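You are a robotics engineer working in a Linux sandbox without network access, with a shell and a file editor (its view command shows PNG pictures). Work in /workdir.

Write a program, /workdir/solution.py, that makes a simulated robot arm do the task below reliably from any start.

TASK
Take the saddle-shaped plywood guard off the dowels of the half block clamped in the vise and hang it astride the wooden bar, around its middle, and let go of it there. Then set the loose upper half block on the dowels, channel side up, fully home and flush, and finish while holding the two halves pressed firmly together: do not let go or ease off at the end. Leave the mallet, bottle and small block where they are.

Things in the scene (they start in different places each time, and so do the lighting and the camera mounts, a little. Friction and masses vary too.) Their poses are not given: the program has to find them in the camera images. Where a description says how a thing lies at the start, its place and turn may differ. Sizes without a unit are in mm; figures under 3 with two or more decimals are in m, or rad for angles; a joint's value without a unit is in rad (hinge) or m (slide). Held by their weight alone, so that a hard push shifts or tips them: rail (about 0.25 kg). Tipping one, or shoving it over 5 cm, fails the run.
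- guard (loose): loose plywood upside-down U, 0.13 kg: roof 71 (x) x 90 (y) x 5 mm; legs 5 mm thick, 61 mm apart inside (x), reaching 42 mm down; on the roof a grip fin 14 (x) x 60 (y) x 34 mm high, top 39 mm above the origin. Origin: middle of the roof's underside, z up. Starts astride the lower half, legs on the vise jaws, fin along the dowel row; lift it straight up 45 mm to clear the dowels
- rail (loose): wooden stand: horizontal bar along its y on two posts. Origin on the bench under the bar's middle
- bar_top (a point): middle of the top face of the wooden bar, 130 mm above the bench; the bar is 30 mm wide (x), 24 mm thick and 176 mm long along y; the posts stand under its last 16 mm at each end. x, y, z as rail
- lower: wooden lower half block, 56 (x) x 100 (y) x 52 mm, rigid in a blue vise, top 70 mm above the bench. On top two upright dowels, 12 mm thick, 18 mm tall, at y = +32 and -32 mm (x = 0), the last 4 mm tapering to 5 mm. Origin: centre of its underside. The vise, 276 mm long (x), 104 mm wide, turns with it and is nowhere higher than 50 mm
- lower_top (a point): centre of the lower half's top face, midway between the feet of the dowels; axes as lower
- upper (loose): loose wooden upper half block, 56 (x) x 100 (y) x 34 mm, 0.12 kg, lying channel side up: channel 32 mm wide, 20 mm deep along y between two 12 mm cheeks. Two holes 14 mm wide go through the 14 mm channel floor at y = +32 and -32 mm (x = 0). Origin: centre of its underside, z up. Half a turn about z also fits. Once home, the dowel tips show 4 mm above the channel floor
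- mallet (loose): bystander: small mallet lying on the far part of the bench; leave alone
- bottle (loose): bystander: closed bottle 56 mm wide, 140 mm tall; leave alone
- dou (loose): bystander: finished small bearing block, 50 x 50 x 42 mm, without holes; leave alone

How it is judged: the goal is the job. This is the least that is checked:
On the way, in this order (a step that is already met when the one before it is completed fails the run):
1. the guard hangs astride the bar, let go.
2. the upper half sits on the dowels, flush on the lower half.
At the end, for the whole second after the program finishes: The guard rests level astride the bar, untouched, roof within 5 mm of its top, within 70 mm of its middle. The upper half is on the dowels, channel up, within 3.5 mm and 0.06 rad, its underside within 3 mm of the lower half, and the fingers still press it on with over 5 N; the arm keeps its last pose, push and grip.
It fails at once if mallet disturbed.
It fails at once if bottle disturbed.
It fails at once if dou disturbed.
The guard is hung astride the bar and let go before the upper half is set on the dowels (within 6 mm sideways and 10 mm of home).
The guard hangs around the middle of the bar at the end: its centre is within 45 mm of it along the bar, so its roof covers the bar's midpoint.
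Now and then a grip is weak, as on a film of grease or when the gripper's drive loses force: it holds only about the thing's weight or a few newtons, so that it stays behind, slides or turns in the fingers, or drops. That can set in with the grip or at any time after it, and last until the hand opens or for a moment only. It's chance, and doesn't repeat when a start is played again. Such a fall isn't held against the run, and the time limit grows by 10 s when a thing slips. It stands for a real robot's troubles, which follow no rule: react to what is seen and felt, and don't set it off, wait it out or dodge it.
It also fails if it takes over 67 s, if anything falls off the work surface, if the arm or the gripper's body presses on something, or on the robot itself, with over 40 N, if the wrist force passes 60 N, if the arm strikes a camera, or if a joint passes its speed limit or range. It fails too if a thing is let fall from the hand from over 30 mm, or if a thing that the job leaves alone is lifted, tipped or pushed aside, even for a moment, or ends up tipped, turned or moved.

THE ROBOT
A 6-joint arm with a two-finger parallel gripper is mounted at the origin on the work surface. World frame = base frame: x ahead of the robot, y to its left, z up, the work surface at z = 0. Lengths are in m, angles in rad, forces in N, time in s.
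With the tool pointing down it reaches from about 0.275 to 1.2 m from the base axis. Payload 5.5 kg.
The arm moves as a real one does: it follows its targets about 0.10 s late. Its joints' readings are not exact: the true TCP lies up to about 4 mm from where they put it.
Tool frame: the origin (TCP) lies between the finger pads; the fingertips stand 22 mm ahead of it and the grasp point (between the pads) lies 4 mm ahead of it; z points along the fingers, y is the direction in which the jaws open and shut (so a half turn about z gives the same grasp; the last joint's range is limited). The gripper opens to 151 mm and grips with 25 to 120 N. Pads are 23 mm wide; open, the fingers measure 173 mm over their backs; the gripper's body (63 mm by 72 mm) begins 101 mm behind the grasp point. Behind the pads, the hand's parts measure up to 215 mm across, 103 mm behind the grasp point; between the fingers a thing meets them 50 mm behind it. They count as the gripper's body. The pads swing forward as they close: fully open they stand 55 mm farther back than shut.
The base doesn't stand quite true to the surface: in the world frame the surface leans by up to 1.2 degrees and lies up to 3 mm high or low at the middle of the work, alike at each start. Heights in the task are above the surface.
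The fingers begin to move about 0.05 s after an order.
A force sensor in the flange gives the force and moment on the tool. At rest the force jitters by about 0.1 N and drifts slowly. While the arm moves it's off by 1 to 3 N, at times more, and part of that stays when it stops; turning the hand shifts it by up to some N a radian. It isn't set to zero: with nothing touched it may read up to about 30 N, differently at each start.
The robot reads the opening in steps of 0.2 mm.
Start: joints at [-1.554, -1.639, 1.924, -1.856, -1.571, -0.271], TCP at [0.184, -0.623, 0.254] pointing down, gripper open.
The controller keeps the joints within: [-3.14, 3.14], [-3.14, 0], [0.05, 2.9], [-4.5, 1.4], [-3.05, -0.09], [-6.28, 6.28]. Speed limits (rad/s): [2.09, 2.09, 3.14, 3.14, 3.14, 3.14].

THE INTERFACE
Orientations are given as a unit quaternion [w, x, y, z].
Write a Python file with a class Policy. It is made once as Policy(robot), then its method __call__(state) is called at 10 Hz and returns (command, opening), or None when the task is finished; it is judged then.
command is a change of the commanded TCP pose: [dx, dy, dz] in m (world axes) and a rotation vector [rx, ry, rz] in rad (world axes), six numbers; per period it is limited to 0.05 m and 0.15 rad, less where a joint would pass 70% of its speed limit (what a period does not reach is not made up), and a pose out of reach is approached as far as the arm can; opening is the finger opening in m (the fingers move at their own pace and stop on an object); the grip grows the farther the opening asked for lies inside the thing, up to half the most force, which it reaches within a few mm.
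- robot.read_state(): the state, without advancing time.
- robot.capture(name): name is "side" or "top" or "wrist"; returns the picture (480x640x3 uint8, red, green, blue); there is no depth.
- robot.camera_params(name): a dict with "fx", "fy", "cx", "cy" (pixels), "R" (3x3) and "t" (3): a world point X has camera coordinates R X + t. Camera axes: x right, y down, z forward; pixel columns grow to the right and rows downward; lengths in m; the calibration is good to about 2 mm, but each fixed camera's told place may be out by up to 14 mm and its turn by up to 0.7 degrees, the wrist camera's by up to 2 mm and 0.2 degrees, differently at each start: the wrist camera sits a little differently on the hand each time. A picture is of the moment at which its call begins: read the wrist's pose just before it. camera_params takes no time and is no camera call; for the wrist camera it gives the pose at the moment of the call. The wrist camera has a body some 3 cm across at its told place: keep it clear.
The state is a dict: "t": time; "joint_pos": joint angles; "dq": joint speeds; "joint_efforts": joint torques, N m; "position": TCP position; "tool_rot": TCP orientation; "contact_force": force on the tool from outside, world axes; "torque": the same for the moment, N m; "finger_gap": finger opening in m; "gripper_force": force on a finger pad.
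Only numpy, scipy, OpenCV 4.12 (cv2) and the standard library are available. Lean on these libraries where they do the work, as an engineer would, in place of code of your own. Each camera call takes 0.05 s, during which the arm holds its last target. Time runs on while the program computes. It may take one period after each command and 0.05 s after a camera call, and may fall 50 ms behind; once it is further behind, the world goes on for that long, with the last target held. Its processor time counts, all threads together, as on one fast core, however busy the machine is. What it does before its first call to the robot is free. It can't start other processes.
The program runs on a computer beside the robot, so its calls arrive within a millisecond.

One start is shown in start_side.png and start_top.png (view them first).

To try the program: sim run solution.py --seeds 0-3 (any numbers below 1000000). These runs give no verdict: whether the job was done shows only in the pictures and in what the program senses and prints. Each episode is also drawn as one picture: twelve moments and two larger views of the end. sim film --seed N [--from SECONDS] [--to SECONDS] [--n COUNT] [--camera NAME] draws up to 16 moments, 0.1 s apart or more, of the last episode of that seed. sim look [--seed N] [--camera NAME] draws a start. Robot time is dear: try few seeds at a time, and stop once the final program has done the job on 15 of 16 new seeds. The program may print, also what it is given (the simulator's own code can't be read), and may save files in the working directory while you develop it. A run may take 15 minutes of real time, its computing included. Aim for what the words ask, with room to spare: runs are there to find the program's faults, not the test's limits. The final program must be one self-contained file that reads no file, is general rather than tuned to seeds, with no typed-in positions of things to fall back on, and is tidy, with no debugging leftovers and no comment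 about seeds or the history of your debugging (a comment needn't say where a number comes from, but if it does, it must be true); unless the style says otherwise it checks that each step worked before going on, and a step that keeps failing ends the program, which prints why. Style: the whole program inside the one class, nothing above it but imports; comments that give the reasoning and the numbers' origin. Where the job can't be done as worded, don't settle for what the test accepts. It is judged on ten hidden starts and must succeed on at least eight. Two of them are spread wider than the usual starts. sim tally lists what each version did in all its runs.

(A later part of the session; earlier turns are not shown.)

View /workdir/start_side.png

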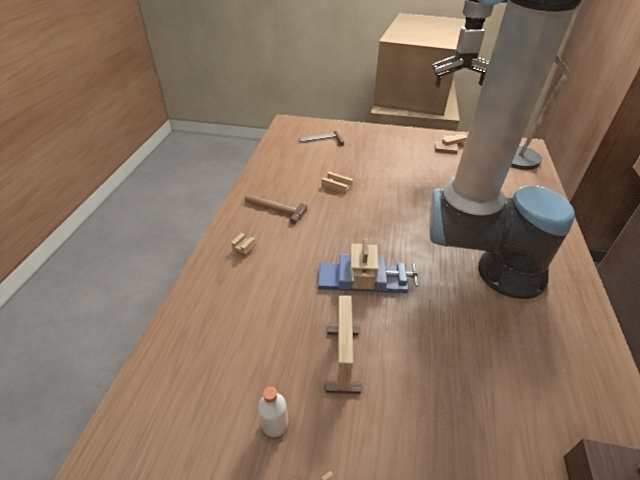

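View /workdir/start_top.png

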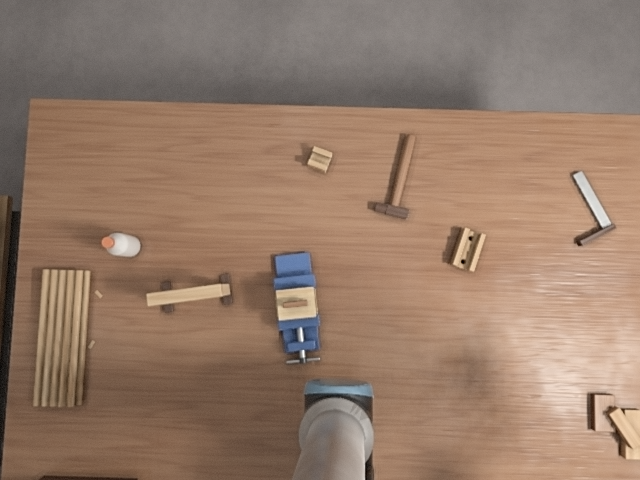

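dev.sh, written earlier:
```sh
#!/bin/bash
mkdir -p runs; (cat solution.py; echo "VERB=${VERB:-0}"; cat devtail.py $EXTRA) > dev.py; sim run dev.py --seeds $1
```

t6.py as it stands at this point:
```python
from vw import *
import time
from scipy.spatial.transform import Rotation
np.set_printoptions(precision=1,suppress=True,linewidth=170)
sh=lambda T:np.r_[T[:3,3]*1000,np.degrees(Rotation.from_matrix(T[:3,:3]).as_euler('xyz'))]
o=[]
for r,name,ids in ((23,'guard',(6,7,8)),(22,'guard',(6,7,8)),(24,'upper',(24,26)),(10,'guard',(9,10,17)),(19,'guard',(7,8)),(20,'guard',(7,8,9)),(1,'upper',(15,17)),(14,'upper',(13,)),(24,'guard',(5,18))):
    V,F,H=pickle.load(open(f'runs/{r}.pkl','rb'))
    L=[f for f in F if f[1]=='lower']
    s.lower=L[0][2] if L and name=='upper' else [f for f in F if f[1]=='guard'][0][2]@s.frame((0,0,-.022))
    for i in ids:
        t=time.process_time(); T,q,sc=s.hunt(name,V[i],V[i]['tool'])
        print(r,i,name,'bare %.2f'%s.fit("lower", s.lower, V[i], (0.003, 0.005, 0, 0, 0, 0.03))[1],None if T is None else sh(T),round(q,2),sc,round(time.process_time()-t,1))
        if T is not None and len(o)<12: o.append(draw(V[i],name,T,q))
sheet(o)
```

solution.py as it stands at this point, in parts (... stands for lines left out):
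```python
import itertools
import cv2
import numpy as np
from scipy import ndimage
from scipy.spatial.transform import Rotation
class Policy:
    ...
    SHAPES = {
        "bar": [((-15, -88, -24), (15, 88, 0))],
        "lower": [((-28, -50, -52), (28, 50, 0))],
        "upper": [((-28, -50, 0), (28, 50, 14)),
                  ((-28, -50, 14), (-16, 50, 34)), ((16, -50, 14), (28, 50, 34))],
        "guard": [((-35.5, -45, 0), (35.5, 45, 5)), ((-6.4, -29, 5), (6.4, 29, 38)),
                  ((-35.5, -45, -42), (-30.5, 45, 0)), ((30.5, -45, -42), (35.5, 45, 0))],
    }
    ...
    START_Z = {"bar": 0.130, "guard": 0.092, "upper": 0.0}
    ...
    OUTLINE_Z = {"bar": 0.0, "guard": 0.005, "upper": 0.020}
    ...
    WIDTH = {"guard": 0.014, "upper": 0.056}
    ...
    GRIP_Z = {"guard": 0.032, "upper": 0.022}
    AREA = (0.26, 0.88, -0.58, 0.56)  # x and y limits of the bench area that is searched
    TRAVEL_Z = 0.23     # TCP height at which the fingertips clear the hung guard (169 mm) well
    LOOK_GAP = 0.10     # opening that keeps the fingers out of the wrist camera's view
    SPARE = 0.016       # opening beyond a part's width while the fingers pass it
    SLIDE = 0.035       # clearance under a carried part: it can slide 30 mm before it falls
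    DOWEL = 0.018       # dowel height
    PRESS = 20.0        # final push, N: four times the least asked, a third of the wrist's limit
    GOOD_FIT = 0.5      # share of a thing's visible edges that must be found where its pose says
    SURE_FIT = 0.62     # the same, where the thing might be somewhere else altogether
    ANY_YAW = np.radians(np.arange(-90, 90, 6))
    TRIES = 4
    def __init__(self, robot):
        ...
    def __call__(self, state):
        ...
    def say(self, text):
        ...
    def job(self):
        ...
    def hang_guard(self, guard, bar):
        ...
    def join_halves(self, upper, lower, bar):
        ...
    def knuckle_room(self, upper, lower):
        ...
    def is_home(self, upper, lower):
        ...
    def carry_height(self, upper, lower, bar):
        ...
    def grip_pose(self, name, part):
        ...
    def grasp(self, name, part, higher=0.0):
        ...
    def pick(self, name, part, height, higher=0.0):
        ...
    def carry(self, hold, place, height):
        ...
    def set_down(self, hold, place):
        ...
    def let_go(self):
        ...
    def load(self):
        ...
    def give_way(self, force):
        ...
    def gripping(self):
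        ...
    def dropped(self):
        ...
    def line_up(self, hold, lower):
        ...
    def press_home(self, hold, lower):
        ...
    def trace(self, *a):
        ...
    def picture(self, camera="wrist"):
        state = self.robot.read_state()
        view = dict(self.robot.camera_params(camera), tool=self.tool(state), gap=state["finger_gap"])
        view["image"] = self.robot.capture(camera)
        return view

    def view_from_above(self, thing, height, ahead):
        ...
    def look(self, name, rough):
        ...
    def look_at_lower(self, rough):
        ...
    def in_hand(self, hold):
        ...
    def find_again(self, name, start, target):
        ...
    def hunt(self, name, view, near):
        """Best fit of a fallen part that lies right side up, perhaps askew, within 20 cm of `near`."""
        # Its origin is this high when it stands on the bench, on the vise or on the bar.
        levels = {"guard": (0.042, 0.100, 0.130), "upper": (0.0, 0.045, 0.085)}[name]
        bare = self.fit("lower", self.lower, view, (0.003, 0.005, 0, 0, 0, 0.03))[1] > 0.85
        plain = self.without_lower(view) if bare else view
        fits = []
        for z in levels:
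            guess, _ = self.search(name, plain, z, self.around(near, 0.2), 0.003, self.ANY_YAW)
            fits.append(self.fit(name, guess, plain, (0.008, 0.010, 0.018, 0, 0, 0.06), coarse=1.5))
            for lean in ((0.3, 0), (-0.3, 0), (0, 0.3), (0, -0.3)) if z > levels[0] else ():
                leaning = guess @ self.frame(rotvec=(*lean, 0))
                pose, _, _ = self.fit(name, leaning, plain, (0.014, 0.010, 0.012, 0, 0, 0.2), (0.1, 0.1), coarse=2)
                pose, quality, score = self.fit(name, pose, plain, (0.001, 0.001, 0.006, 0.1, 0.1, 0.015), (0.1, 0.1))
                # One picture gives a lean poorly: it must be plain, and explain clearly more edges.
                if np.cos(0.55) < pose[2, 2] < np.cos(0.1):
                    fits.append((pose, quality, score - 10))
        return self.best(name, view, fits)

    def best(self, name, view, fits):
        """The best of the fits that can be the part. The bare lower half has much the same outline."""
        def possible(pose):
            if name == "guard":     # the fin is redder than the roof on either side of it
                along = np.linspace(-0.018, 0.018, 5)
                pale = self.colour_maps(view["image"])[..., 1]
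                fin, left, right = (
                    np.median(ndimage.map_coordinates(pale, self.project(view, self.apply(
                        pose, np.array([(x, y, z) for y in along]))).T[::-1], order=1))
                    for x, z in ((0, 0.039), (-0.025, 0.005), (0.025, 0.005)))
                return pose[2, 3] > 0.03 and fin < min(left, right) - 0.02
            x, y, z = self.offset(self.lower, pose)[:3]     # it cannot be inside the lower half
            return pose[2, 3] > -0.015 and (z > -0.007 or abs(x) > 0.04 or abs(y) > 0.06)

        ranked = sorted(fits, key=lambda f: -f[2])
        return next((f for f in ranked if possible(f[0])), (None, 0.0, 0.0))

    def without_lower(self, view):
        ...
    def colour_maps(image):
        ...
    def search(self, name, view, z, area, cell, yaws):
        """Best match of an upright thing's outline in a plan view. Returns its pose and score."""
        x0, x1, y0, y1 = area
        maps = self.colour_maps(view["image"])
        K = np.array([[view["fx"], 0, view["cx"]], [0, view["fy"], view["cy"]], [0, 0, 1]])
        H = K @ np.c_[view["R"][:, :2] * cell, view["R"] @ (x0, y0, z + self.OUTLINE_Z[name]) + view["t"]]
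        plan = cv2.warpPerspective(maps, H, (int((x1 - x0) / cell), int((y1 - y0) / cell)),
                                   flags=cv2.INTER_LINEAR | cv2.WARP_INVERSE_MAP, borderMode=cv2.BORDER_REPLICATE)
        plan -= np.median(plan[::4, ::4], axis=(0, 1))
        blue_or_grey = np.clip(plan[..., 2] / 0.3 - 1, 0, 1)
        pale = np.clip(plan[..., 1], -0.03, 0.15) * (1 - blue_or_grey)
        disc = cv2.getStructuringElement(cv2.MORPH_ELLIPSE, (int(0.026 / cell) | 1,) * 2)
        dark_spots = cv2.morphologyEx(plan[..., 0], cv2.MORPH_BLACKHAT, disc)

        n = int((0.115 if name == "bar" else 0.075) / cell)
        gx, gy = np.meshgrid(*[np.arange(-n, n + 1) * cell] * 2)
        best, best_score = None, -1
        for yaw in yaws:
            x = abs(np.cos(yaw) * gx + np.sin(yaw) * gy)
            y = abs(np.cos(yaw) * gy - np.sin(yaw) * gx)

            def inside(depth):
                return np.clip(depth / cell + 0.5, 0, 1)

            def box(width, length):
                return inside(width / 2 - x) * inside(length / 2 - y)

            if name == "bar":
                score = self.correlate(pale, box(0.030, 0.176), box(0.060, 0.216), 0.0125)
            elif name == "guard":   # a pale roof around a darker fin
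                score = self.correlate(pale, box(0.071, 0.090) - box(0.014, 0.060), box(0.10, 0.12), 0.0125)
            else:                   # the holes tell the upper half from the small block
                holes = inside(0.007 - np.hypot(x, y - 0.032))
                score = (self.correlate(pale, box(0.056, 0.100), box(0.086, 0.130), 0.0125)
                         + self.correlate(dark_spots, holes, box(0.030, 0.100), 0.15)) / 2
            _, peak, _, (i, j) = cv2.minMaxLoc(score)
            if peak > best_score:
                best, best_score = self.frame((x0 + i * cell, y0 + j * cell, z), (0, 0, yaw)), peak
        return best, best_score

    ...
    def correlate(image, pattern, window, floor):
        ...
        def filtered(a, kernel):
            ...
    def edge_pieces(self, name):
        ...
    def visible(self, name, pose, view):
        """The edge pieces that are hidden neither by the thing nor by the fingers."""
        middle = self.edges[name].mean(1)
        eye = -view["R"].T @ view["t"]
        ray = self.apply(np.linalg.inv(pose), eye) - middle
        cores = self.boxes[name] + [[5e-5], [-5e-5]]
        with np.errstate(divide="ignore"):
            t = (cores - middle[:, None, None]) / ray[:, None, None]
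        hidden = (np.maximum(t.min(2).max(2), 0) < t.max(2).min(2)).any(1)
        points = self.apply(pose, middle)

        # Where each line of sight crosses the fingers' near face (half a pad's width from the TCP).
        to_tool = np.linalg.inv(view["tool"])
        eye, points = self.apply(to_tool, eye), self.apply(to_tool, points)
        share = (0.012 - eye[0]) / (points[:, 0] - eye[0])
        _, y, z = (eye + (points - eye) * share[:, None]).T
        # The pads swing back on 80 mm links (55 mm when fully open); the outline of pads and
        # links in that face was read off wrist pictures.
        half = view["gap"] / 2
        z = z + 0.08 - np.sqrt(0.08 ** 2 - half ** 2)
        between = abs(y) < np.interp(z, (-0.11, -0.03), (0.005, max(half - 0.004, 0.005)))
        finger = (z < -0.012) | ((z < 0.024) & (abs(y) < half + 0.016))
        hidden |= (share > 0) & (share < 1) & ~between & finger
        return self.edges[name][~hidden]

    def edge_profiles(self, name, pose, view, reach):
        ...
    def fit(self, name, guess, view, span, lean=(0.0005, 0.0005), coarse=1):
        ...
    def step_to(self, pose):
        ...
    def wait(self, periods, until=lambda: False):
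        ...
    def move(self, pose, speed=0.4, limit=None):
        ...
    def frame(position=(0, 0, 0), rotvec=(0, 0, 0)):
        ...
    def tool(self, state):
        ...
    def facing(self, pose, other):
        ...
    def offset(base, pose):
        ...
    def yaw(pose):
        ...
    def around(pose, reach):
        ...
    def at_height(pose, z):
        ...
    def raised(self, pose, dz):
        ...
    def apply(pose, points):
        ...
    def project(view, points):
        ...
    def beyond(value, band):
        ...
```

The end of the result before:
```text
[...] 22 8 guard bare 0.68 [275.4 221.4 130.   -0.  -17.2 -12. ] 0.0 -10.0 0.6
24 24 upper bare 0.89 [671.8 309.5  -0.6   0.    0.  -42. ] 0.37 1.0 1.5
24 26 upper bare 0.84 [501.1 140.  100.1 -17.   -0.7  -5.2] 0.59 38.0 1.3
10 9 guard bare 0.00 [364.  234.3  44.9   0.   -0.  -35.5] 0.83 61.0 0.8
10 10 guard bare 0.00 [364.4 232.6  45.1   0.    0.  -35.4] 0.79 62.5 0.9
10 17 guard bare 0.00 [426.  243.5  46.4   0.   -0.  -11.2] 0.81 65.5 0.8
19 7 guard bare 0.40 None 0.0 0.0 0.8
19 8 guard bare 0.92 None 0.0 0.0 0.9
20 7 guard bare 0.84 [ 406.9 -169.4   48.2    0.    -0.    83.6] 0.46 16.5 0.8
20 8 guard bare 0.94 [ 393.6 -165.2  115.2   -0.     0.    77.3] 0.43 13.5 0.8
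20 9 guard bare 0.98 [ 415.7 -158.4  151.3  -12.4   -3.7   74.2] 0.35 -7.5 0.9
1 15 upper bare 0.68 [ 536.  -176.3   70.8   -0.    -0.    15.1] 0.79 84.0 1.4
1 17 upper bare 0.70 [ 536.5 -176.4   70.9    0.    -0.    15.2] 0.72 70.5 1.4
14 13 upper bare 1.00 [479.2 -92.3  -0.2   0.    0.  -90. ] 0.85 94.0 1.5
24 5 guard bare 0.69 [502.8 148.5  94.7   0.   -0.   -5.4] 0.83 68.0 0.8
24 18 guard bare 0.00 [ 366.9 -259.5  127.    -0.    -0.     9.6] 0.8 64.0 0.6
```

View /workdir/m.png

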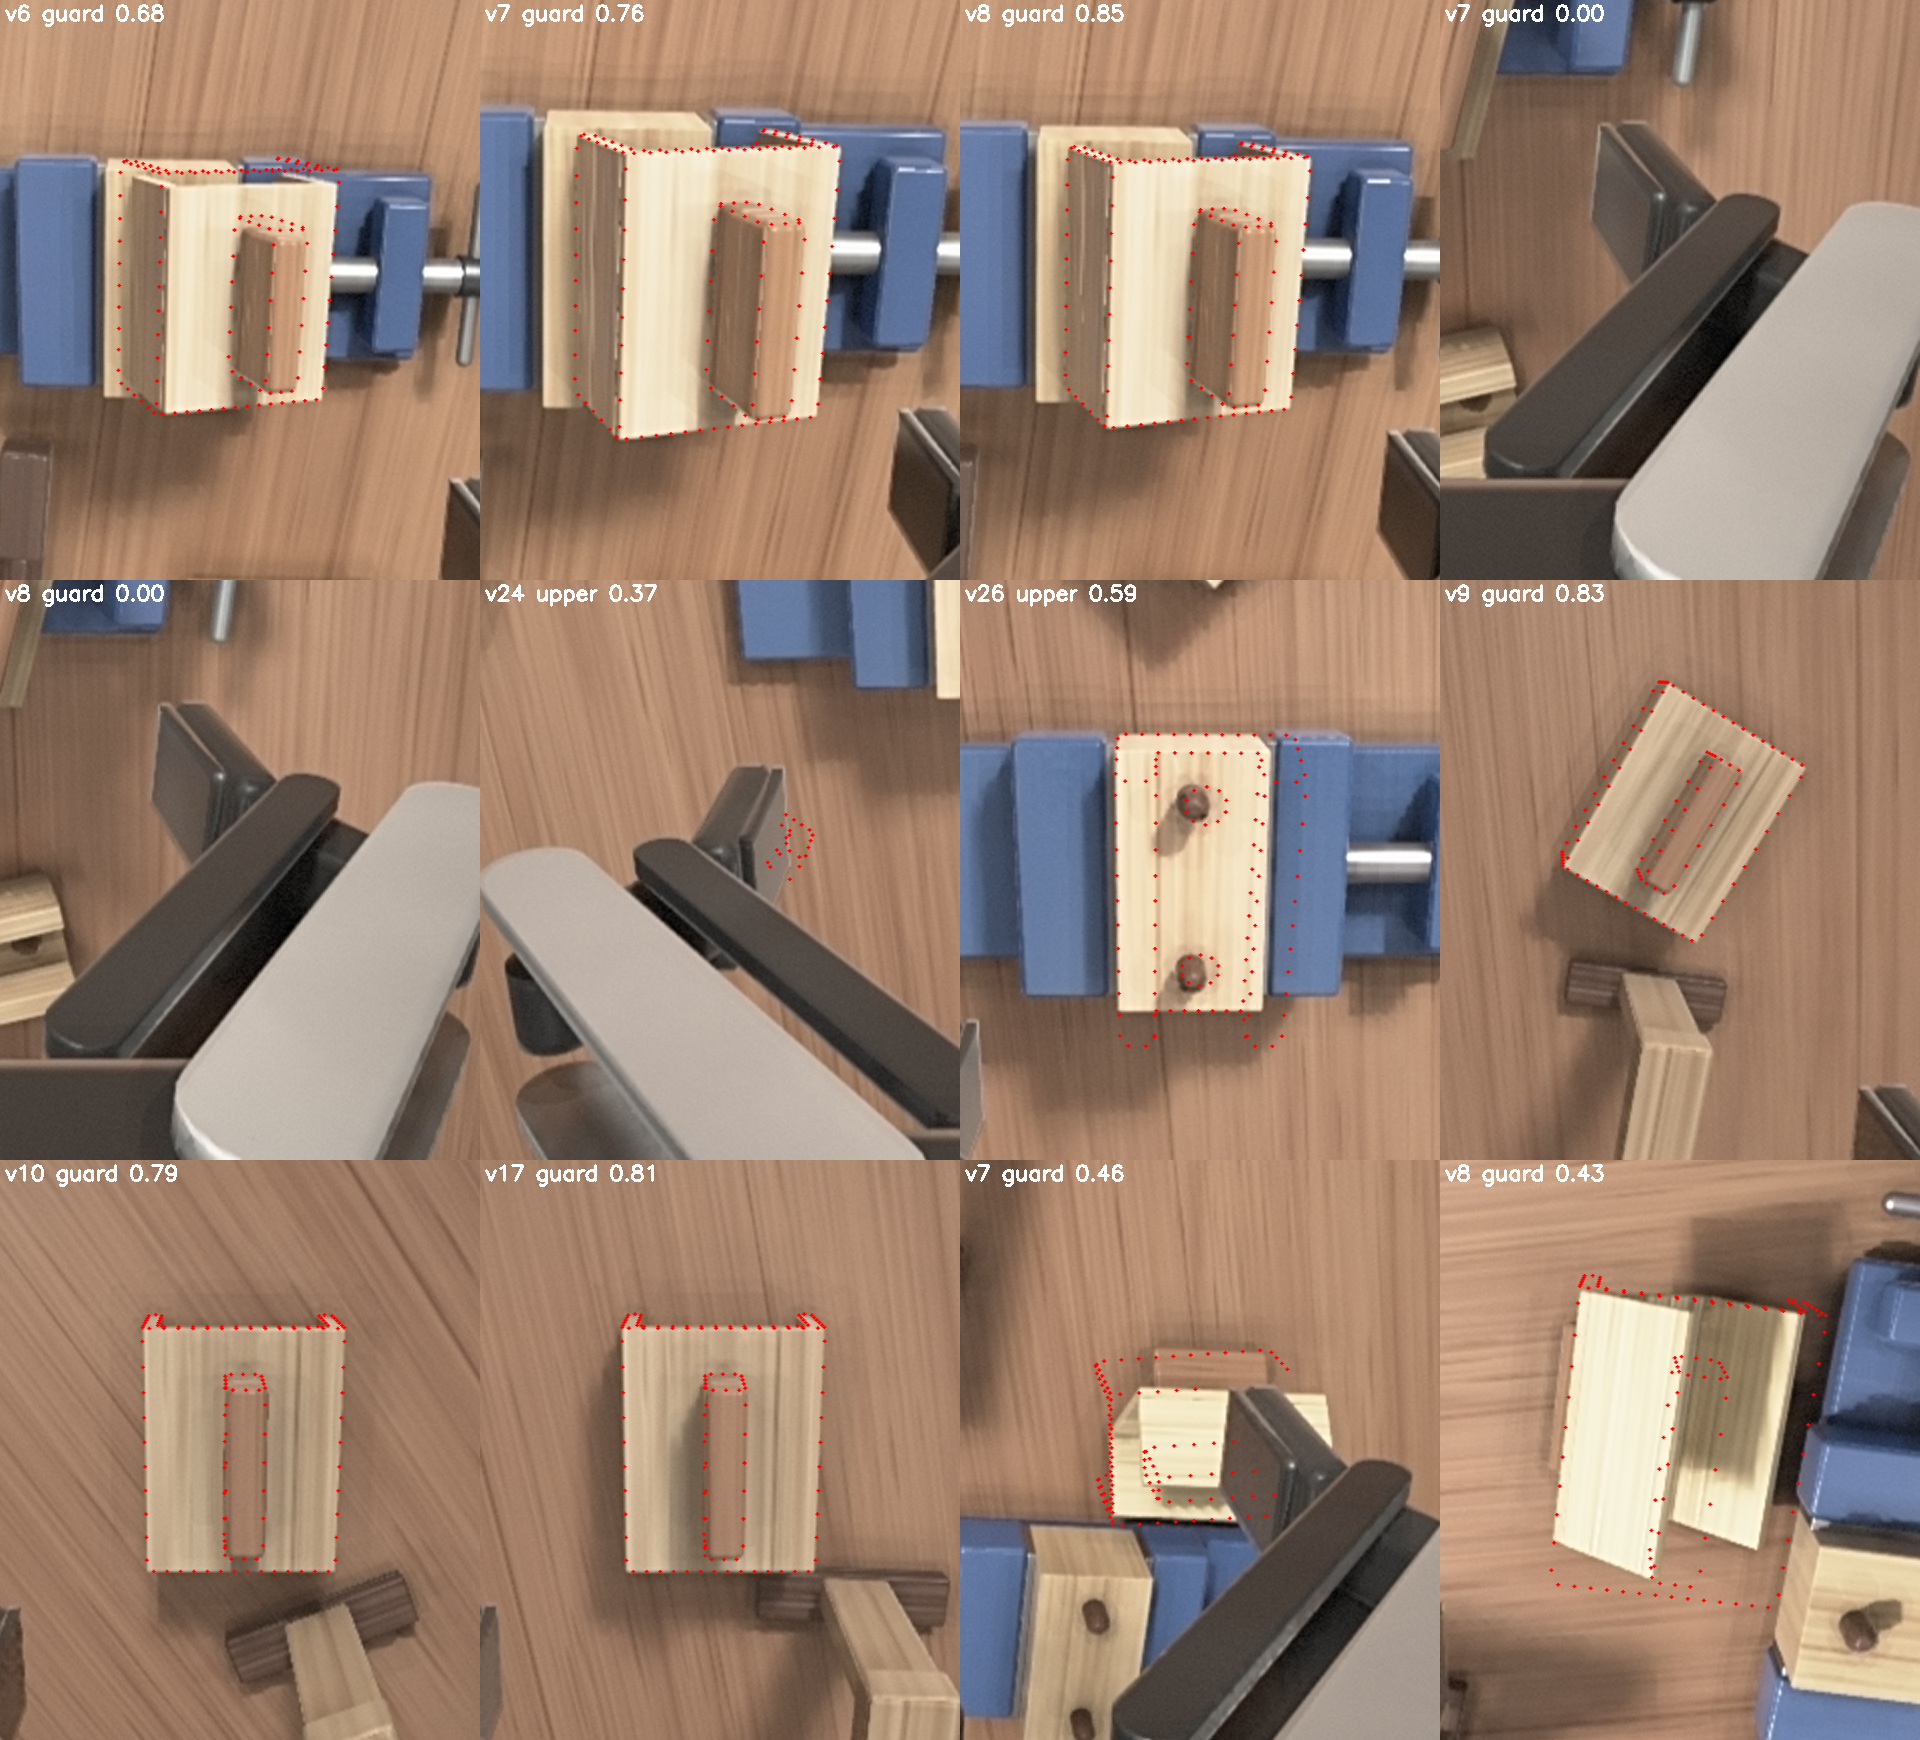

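```bash
cd /workdir; python3 - <<'E'
s=open('solution.py').read()
def rep(a,b):
    global s
    assert s.count(a)>=1,a
    s=s.replace(a,b)
rep('''        points = self.apply(pose, middle)

        # Where each line''','''        return self.edges[name][~(hidden | self.behind_fingers(view, self.apply(pose, middle)))]

    def behind_fingers(self, view, points):
        """Which of the points the fingers may hide from the wrist camera."""
        # Where each line''')
rep('''self.apply(to_tool, eye), self''','''self.apply(to_tool, -view["R"].T @ view["t"]), self''')
rep('''        hidden |= (share > 0) & (share < 1) & ~between & finger
        return self.edges[name][~hidden]
''','''        return (share > 0) & (share < 1) & ~between & finger
''')
rep('''        plan -= np.median(plan[::4, ::4], axis=(0, 1))
''','''        clear = np.ones(plan.shape[:2], bool)
        if view["camera"] == "wrist":
            j, i = np.indices(clear.shape).reshape(2, -1)
            spots = np.c_[x0 + i * cell, y0 + j * cell, np.full(len(i), level)]
            clear = ~self.behind_fingers(view, spots).reshape(clear.shape)
        plan -= np.median(plan[clear][::16], axis=0)
        plan[~clear] = 0
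''')
rep("(x0, y0, z + self.OUTLINE_Z[name])","(x0, y0, level)")
rep("        x0, x1, y0, y1 = area\n","        x0, x1, y0, y1 = area\n        level = z + self.OUTLINE_Z[name]\n")
rep('''        view["image"] = self.robot.capture(camera)
        return view''','''        return dict(view, camera=camera, image=self.robot.capture(camera))''')
rep("0.03))[1] > 0.85","0.03))[1] > 0.78")
open('solution.py','w').write(s)
E
sed -i "s/    for i in ids:/    for v in V: v['camera']='wrist'\n    for i in ids:/" t6.py; OMP_NUM_THREADS=1 python3 t6.py
```

View /workdir/m.png

```text
23 6 guard bare 0.64 [ 620.9 -229.8  126.8   -0.6  -19.2    7. ] 0.68 57.0 1.0
23 7 guard bare 0.66 [ 616.1 -222.9  102.1    0.4  -18.3    6.9] 0.76 78.5 0.9
23 8 guard bare 0.66 [ 616.1 -222.9  102.3    0.3  -18.3    6.9] 0.85 95.0 0.9
22 6 guard bare 0.68 [422.7 203.4 153.    1.4 -21.  -81.4] 0.49 8.5 0.9
22 7 guard bare 0.68 None 0.0 0.0 0.9
22 8 guard bare 0.68 [414.1  44.5 108.2  -2.5  25.5  82.3] 0.49 22.5 0.9
24 24 upper bare 0.89 [467.2  -6.2  -2.3  -0.   -0.  -49.3] 0.21 -19.5 1.3
24 26 upper bare 0.84 [481.4  -6.3   5.3   0.   -0.   -7. ] 0.08 -42.0 1.3
10 9 guard bare 0.00 [364.  234.3  44.9   0.   -0.  -35.5] 0.83 61.0 0.7
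10 10 guard bare 0.00 [364.4 232.6  45.1   0.    0.  -35.4] 0.79 62.5 0.8
10 17 guard bare 0.00 [426.  243.5  46.4   0.   -0.  -11.2] 0.81 65.5 1.0
19 7 guard bare 0.40 None 0.0 0.0 0.9
19 8 guard bare 0.92 None 0.0 0.0 1.0
20 7 guard bare 0.84 [ 405.7 -164.5   38.7    0.     0.    76.7] 0.43 12.0 0.9
20 8 guard bare 0.94 [ 393.6 -165.2  115.2   -0.     0.    77.3] 0.43 13.5 0.9
20 9 guard bare 0.98 [ 415.7 -158.4  151.3  -12.4   -3.7   74.2] 0.35 -7.5 1.0
1 15 upper bare 0.68 [ 536.  -176.3   70.8   -0.    -0.    15.1] 0.79 84.0 1.4
1 17 upper bare 0.70 [ 536.5 -176.4   70.9    0.    -0.    15.2] 0.72 70.5 1.4
14 13 upper bare 1.00 [479.2 -92.3  -0.2   0.    0.  -90. ] 0.85 94.0 1.4
24 5 guard bare 0.69 [502.8 148.5  94.7   0.   -0.   -5.4] 0.83 68.0 0.9
24 18 guard bare 0.00 [ 366.9 -259.5  126.9    0.    -0.     9.6] 0.81 65.5 0.9
```

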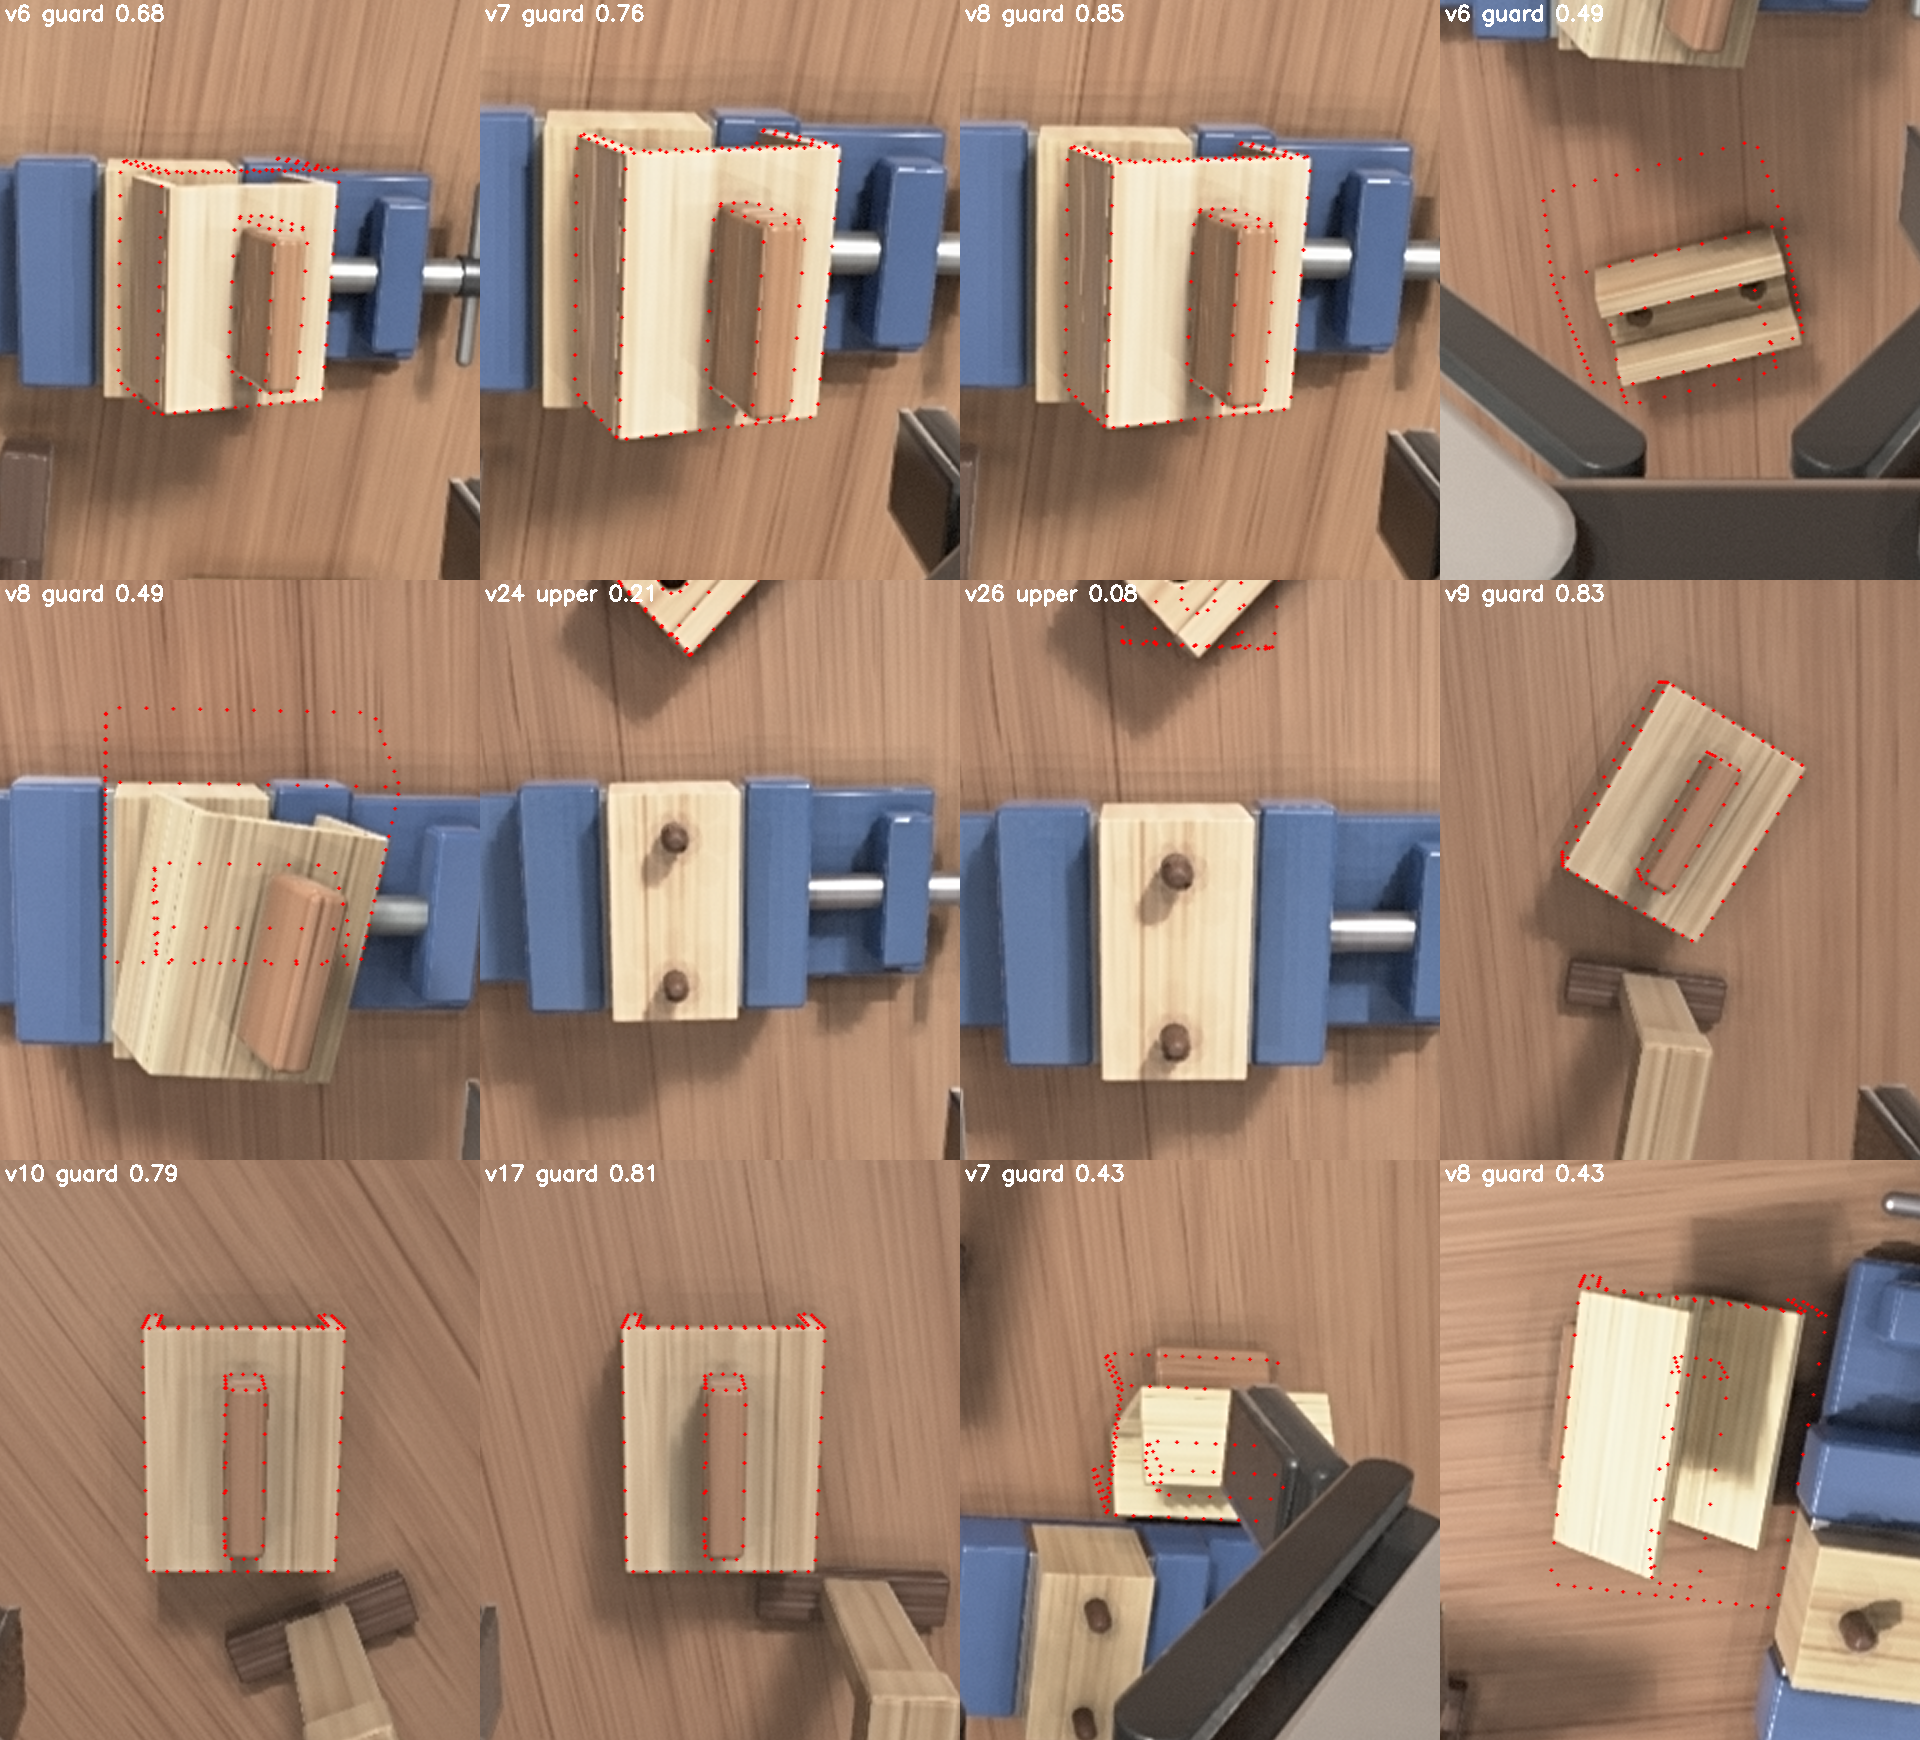

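```bash
cd /workdir; python3 - <<'E'
s=open('solution.py').read()
a=s.index("        fits = []\n        for z in levels:"); b=s.index("    def best(self")
s=s[:a]+'''        guesses = [self.search(name, plain, z, self.around(near, 0.2), 0.003, self.ANY_YAW)[0] for z in levels]
        fits = [self.fit(name, guess, plain, (0.008, 0.010, 0.018, 0, 0, 0.06), coarse=1.5) for guess in guesses]
        askew = [guess @ self.frame(rotvec=(*lean, 0))
                 for guess in guesses[1:] for lean in ((0.3, 0), (-0.3, 0), (0, 0.3), (0, -0.3))]
        if name == "guard" and not bare:
            # Falling back, it tends to land with one leg on the lower half, 20 mm above the other.
            askew += [self.lower @ self.frame((side * x, 0, 0.031), (0, 0, yaw)) @ self.frame(rotvec=(0, side * 0.31, 0))
                      for side in (-1, 1) for x in (0.02, 0.04) for yaw in (-0.12, 0.12)]
        for guess in askew:
            pose, _, _ = self.fit(name, guess, plain, (0.012, 0.012, 0.006, 0, 0, 0.15), (0.1, 0.1), coarse=2)
            pose, quality, score = self.fit(name, pose, plain, (0.001, 0.001, 0.006, 0.1, 0.1, 0.015), (0.1, 0.1))
            # One picture gives a lean poorly: it must be plain, and explain clearly more edges.
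            if np.cos(0.55) < pose[2, 2] < np.cos(0.1):
                fits.append((pose, quality, score - 10))
        return self.best(name, view, fits)

'''+s[b:]
open('solution.py','w').write(s)
E
OMP_NUM_THREADS=1 python3 t6.py | head -8;  EXTRA=inj1.py ./dev.sh 25-27 | grep -v "inhand" | grep -v "q=0.[345]"
```

```text
23 6 guard bare 0.64 [ 616.2 -223.   103.     0.4  -18.4    6.9] 0.85 86.5 1.2
23 7 guard bare 0.66 [ 616.1 -222.9  102.1    0.4  -18.3    6.9] 0.76 78.5 1.0
23 8 guard bare 0.66 [ 616.1 -222.9  102.3    0.3  -18.3    6.9] 0.85 95.0 1.1
22 6 guard bare 0.68 [408.4  74.1 102.8   0.9 -17.2 -15.7] 0.86 88.5 1.0
22 7 guard bare 0.68 None 0.0 0.0 1.3
22 8 guard bare 0.68 [408.6  74.3 101.9   0.9 -17.  -15.5] 0.78 79.5 1.2
24 24 upper bare 0.89 [467.2  -6.2  -2.3  -0.   -0.  -49.3] 0.21 -19.5 1.4
24 26 upper bare 0.84 [481.4  -6.3   5.3   0.   -0.   -7. ] 0.08 -42.0 1.1
seed 25: ran (42.01 s, 1.96 s of it while the program computed)
  peaks (forces smoothed over 0.04 s; joint_speed as a share of its limit): {'wrist_N': 19.95, 'joint_speed': 0.46}
  printed:
      2.5 s    v1 bar [ 368.9 -264.3  134.3    0.    -0.     9.6] q=0.75
      3.2 s    v2 bar [ 367.4 -259.3  125.5   -0.     0.     9.5] q=0.81
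      5.1 s    v3 guard [504.6 148.5  95.2   0.   -0.   -4.4] q=0.79
      7.3 s  INJECT drop guard lift frac 0.56 L 0.11
      7.9 s  guard is no longer in the fingers
      8.5 s    v5 guard [502.4 148.9  94.5   0.   -0.   -4.4] q=0.78
      8.5 s  guard is not on the middle of the bar: taking it again
     15.9 s    v11 guard [ 367.  -259.7  127.3    0.    -0.     9.5] q=0.84
     15.9 s  guard hangs on the bar, 0 mm from its middle
     18.7 s    v12 lower [504.3 151.3  74.3   0.   -0.   -4.8] q=1.00
     20.5 s    v13 upper [519.  -59.9   2.2   0.   -0.  -39.2] q=0.82
     24.6 s  INJECT drop upper carry frac 0.40 L 0.21
     25.2 s  upper is no longer in the fingers
     27.6 s    v17 hunt upper [510.   43.   -0.7  12.5   0.6 -14.6] Q=0.90 74.0
     29.3 s    v18 hunt upper [511.5  41.3   2.6   0.   -0.  -14.1] Q=0.80 84.5
     39.2 s  upper half is home, pressed on with 18 N
    after [-3.1  1.6 18.6]
    after [-2.9  1.6 18.6]
    after [-2.9  1.7 18.5]
    weak [(7.4, 0), (7.8, 0), (24.9, 0)]
    log 26
seed 26: ran (24.94 s, 2.09 s of it while the program computed)
  peaks (forces smoothed over 0.04 s; joint_speed as a share of its limit): {'wrist_N': 6.25, 'joint_speed': 0.48}
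  printed:
      4.2 s    v1 bar [437.8 144.3 132.7   0.    0.  -12. ] q=0.81
      4.8 s    v2 bar [438.1 145.8 130.4   0.   -0.  -12. ] q=1.00
      6.7 s    v3 guard [ 645.  -219.4   94.3    0.    -0.     7.7] q=0.79
      9.2 s  INJECT drop guard lift frac 0.68 L 0.11
      9.8 s  guard is no longer in the fingers
     11.4 s    v6 hunt guard [ 616.7 -222.5  102.9    2.3  -18.3    7.4] Q=0.81 76.5
     13.2 s    v7 hunt guard [ 616.4 -222.8  102.4    2.7  -18.2    7.3] Q=0.80 80.5
     13.2 s  guard is not on the middle of the bar: taking it again
     15.7 s    v8 bar [437.4 140.7 139.    0.   -0.  -12.4] q=0.75
     16.3 s    v9 bar [438.2 145.7 130.4   0.    0.  -11.9] q=1.00
     20.4 s  grip on the guard is weak or slipping: putting it back
     23.6 s  stopped: nothing is felt under the guard
    weak [(9.3, 0), (9.7, 0)]
    log 25
seed 27: ran (49.43 s, 2.28 s of it while the program computed)
  peaks (forces smoothed over 0.04 s; joint_speed as a share of its limit): {'wrist_N': 22.12, 'joint_speed': 0.45}
  printed:
      2.7 s    v1 bar [ 576.4 -380.9  135.7    0.    -0.   -10.9] q=0.81
      3.4 s    v2 bar [ 576.5 -374.6  125.     0.     0.   -10.8] q=0.81
      5.5 s    v3 guard [433.3  70.4  93.5   0.   -0.   -5.6] q=0.84
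      7.5 s  INJECT drop guard lift frac 0.40 L 0.11
      8.1 s  guard is no longer in the fingers
      8.9 s    v5 guard [433.2  70.6  93.4   0.   -0.   -8.3] q=0.85
      8.9 s  guard is not on the middle of the bar: taking it again
     16.3 s    v11 guard [ 576.2 -374.9  127.7    0.    -0.   -10.5] q=0.67
     16.3 s  guard hangs on the bar, 0 mm from its middle
     19.2 s    v12 lower [433.1  72.2  71.5   0.   -0.   -6.3] q=1.00
     22.0 s    v13 upper [411.3 289.8   1.8   0.   -0.  -80.4] q=0.79
     26.6 s  INJECT drop upper carry frac 0.39 L 0.22
     27.2 s  upper is no longer in the fingers
     29.6 s    v17 hunt upper [404.5 196.8   0.3   0.    0.  -37.6] Q=0.82 72.0
     31.4 s    v18 hunt upper [405.1 197.2   1.1   0.   -0.  -37.5] Q=0.82 89.0
     41.9 s  the fingers slide down the upper half
     43.3 s    v24 upper [432.8  72.1  71.2   0.   -0.   -6.6] q=0.77
     46.6 s  upper half is home, pressed on with 19 N
    after [-1.9  1.1 18.7]
    after [-1.8  1.1 18.7]
    after [-1.7  1.4 18.7]
    weak [(7.6, 0), (8.0, 0), (12.2, 32), (12.6, 32), (13.0, 32), (13.4, 32), (13.8, 32), (14.2, 32), (14.7, 32), (15.1, 32), (26.9, 0), (37.3, 36), (37.8, 36), (38.2, 36), (38.6, 36), (39.0, 36), (39.4, 36), (39.8, 35), (40.2, 36), (40.6, 36), (41.0, 36), (41.4, 36), (41.8, 36)]
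    log 27
seed 25 drawn, picture: /workdir/pics/film_32_25.png
seed 26 drawn, picture: /workdir/pics/film_32_26.png
seed 27 drawn, picture: /workdir/pics/film_32_27.png
3 run
```

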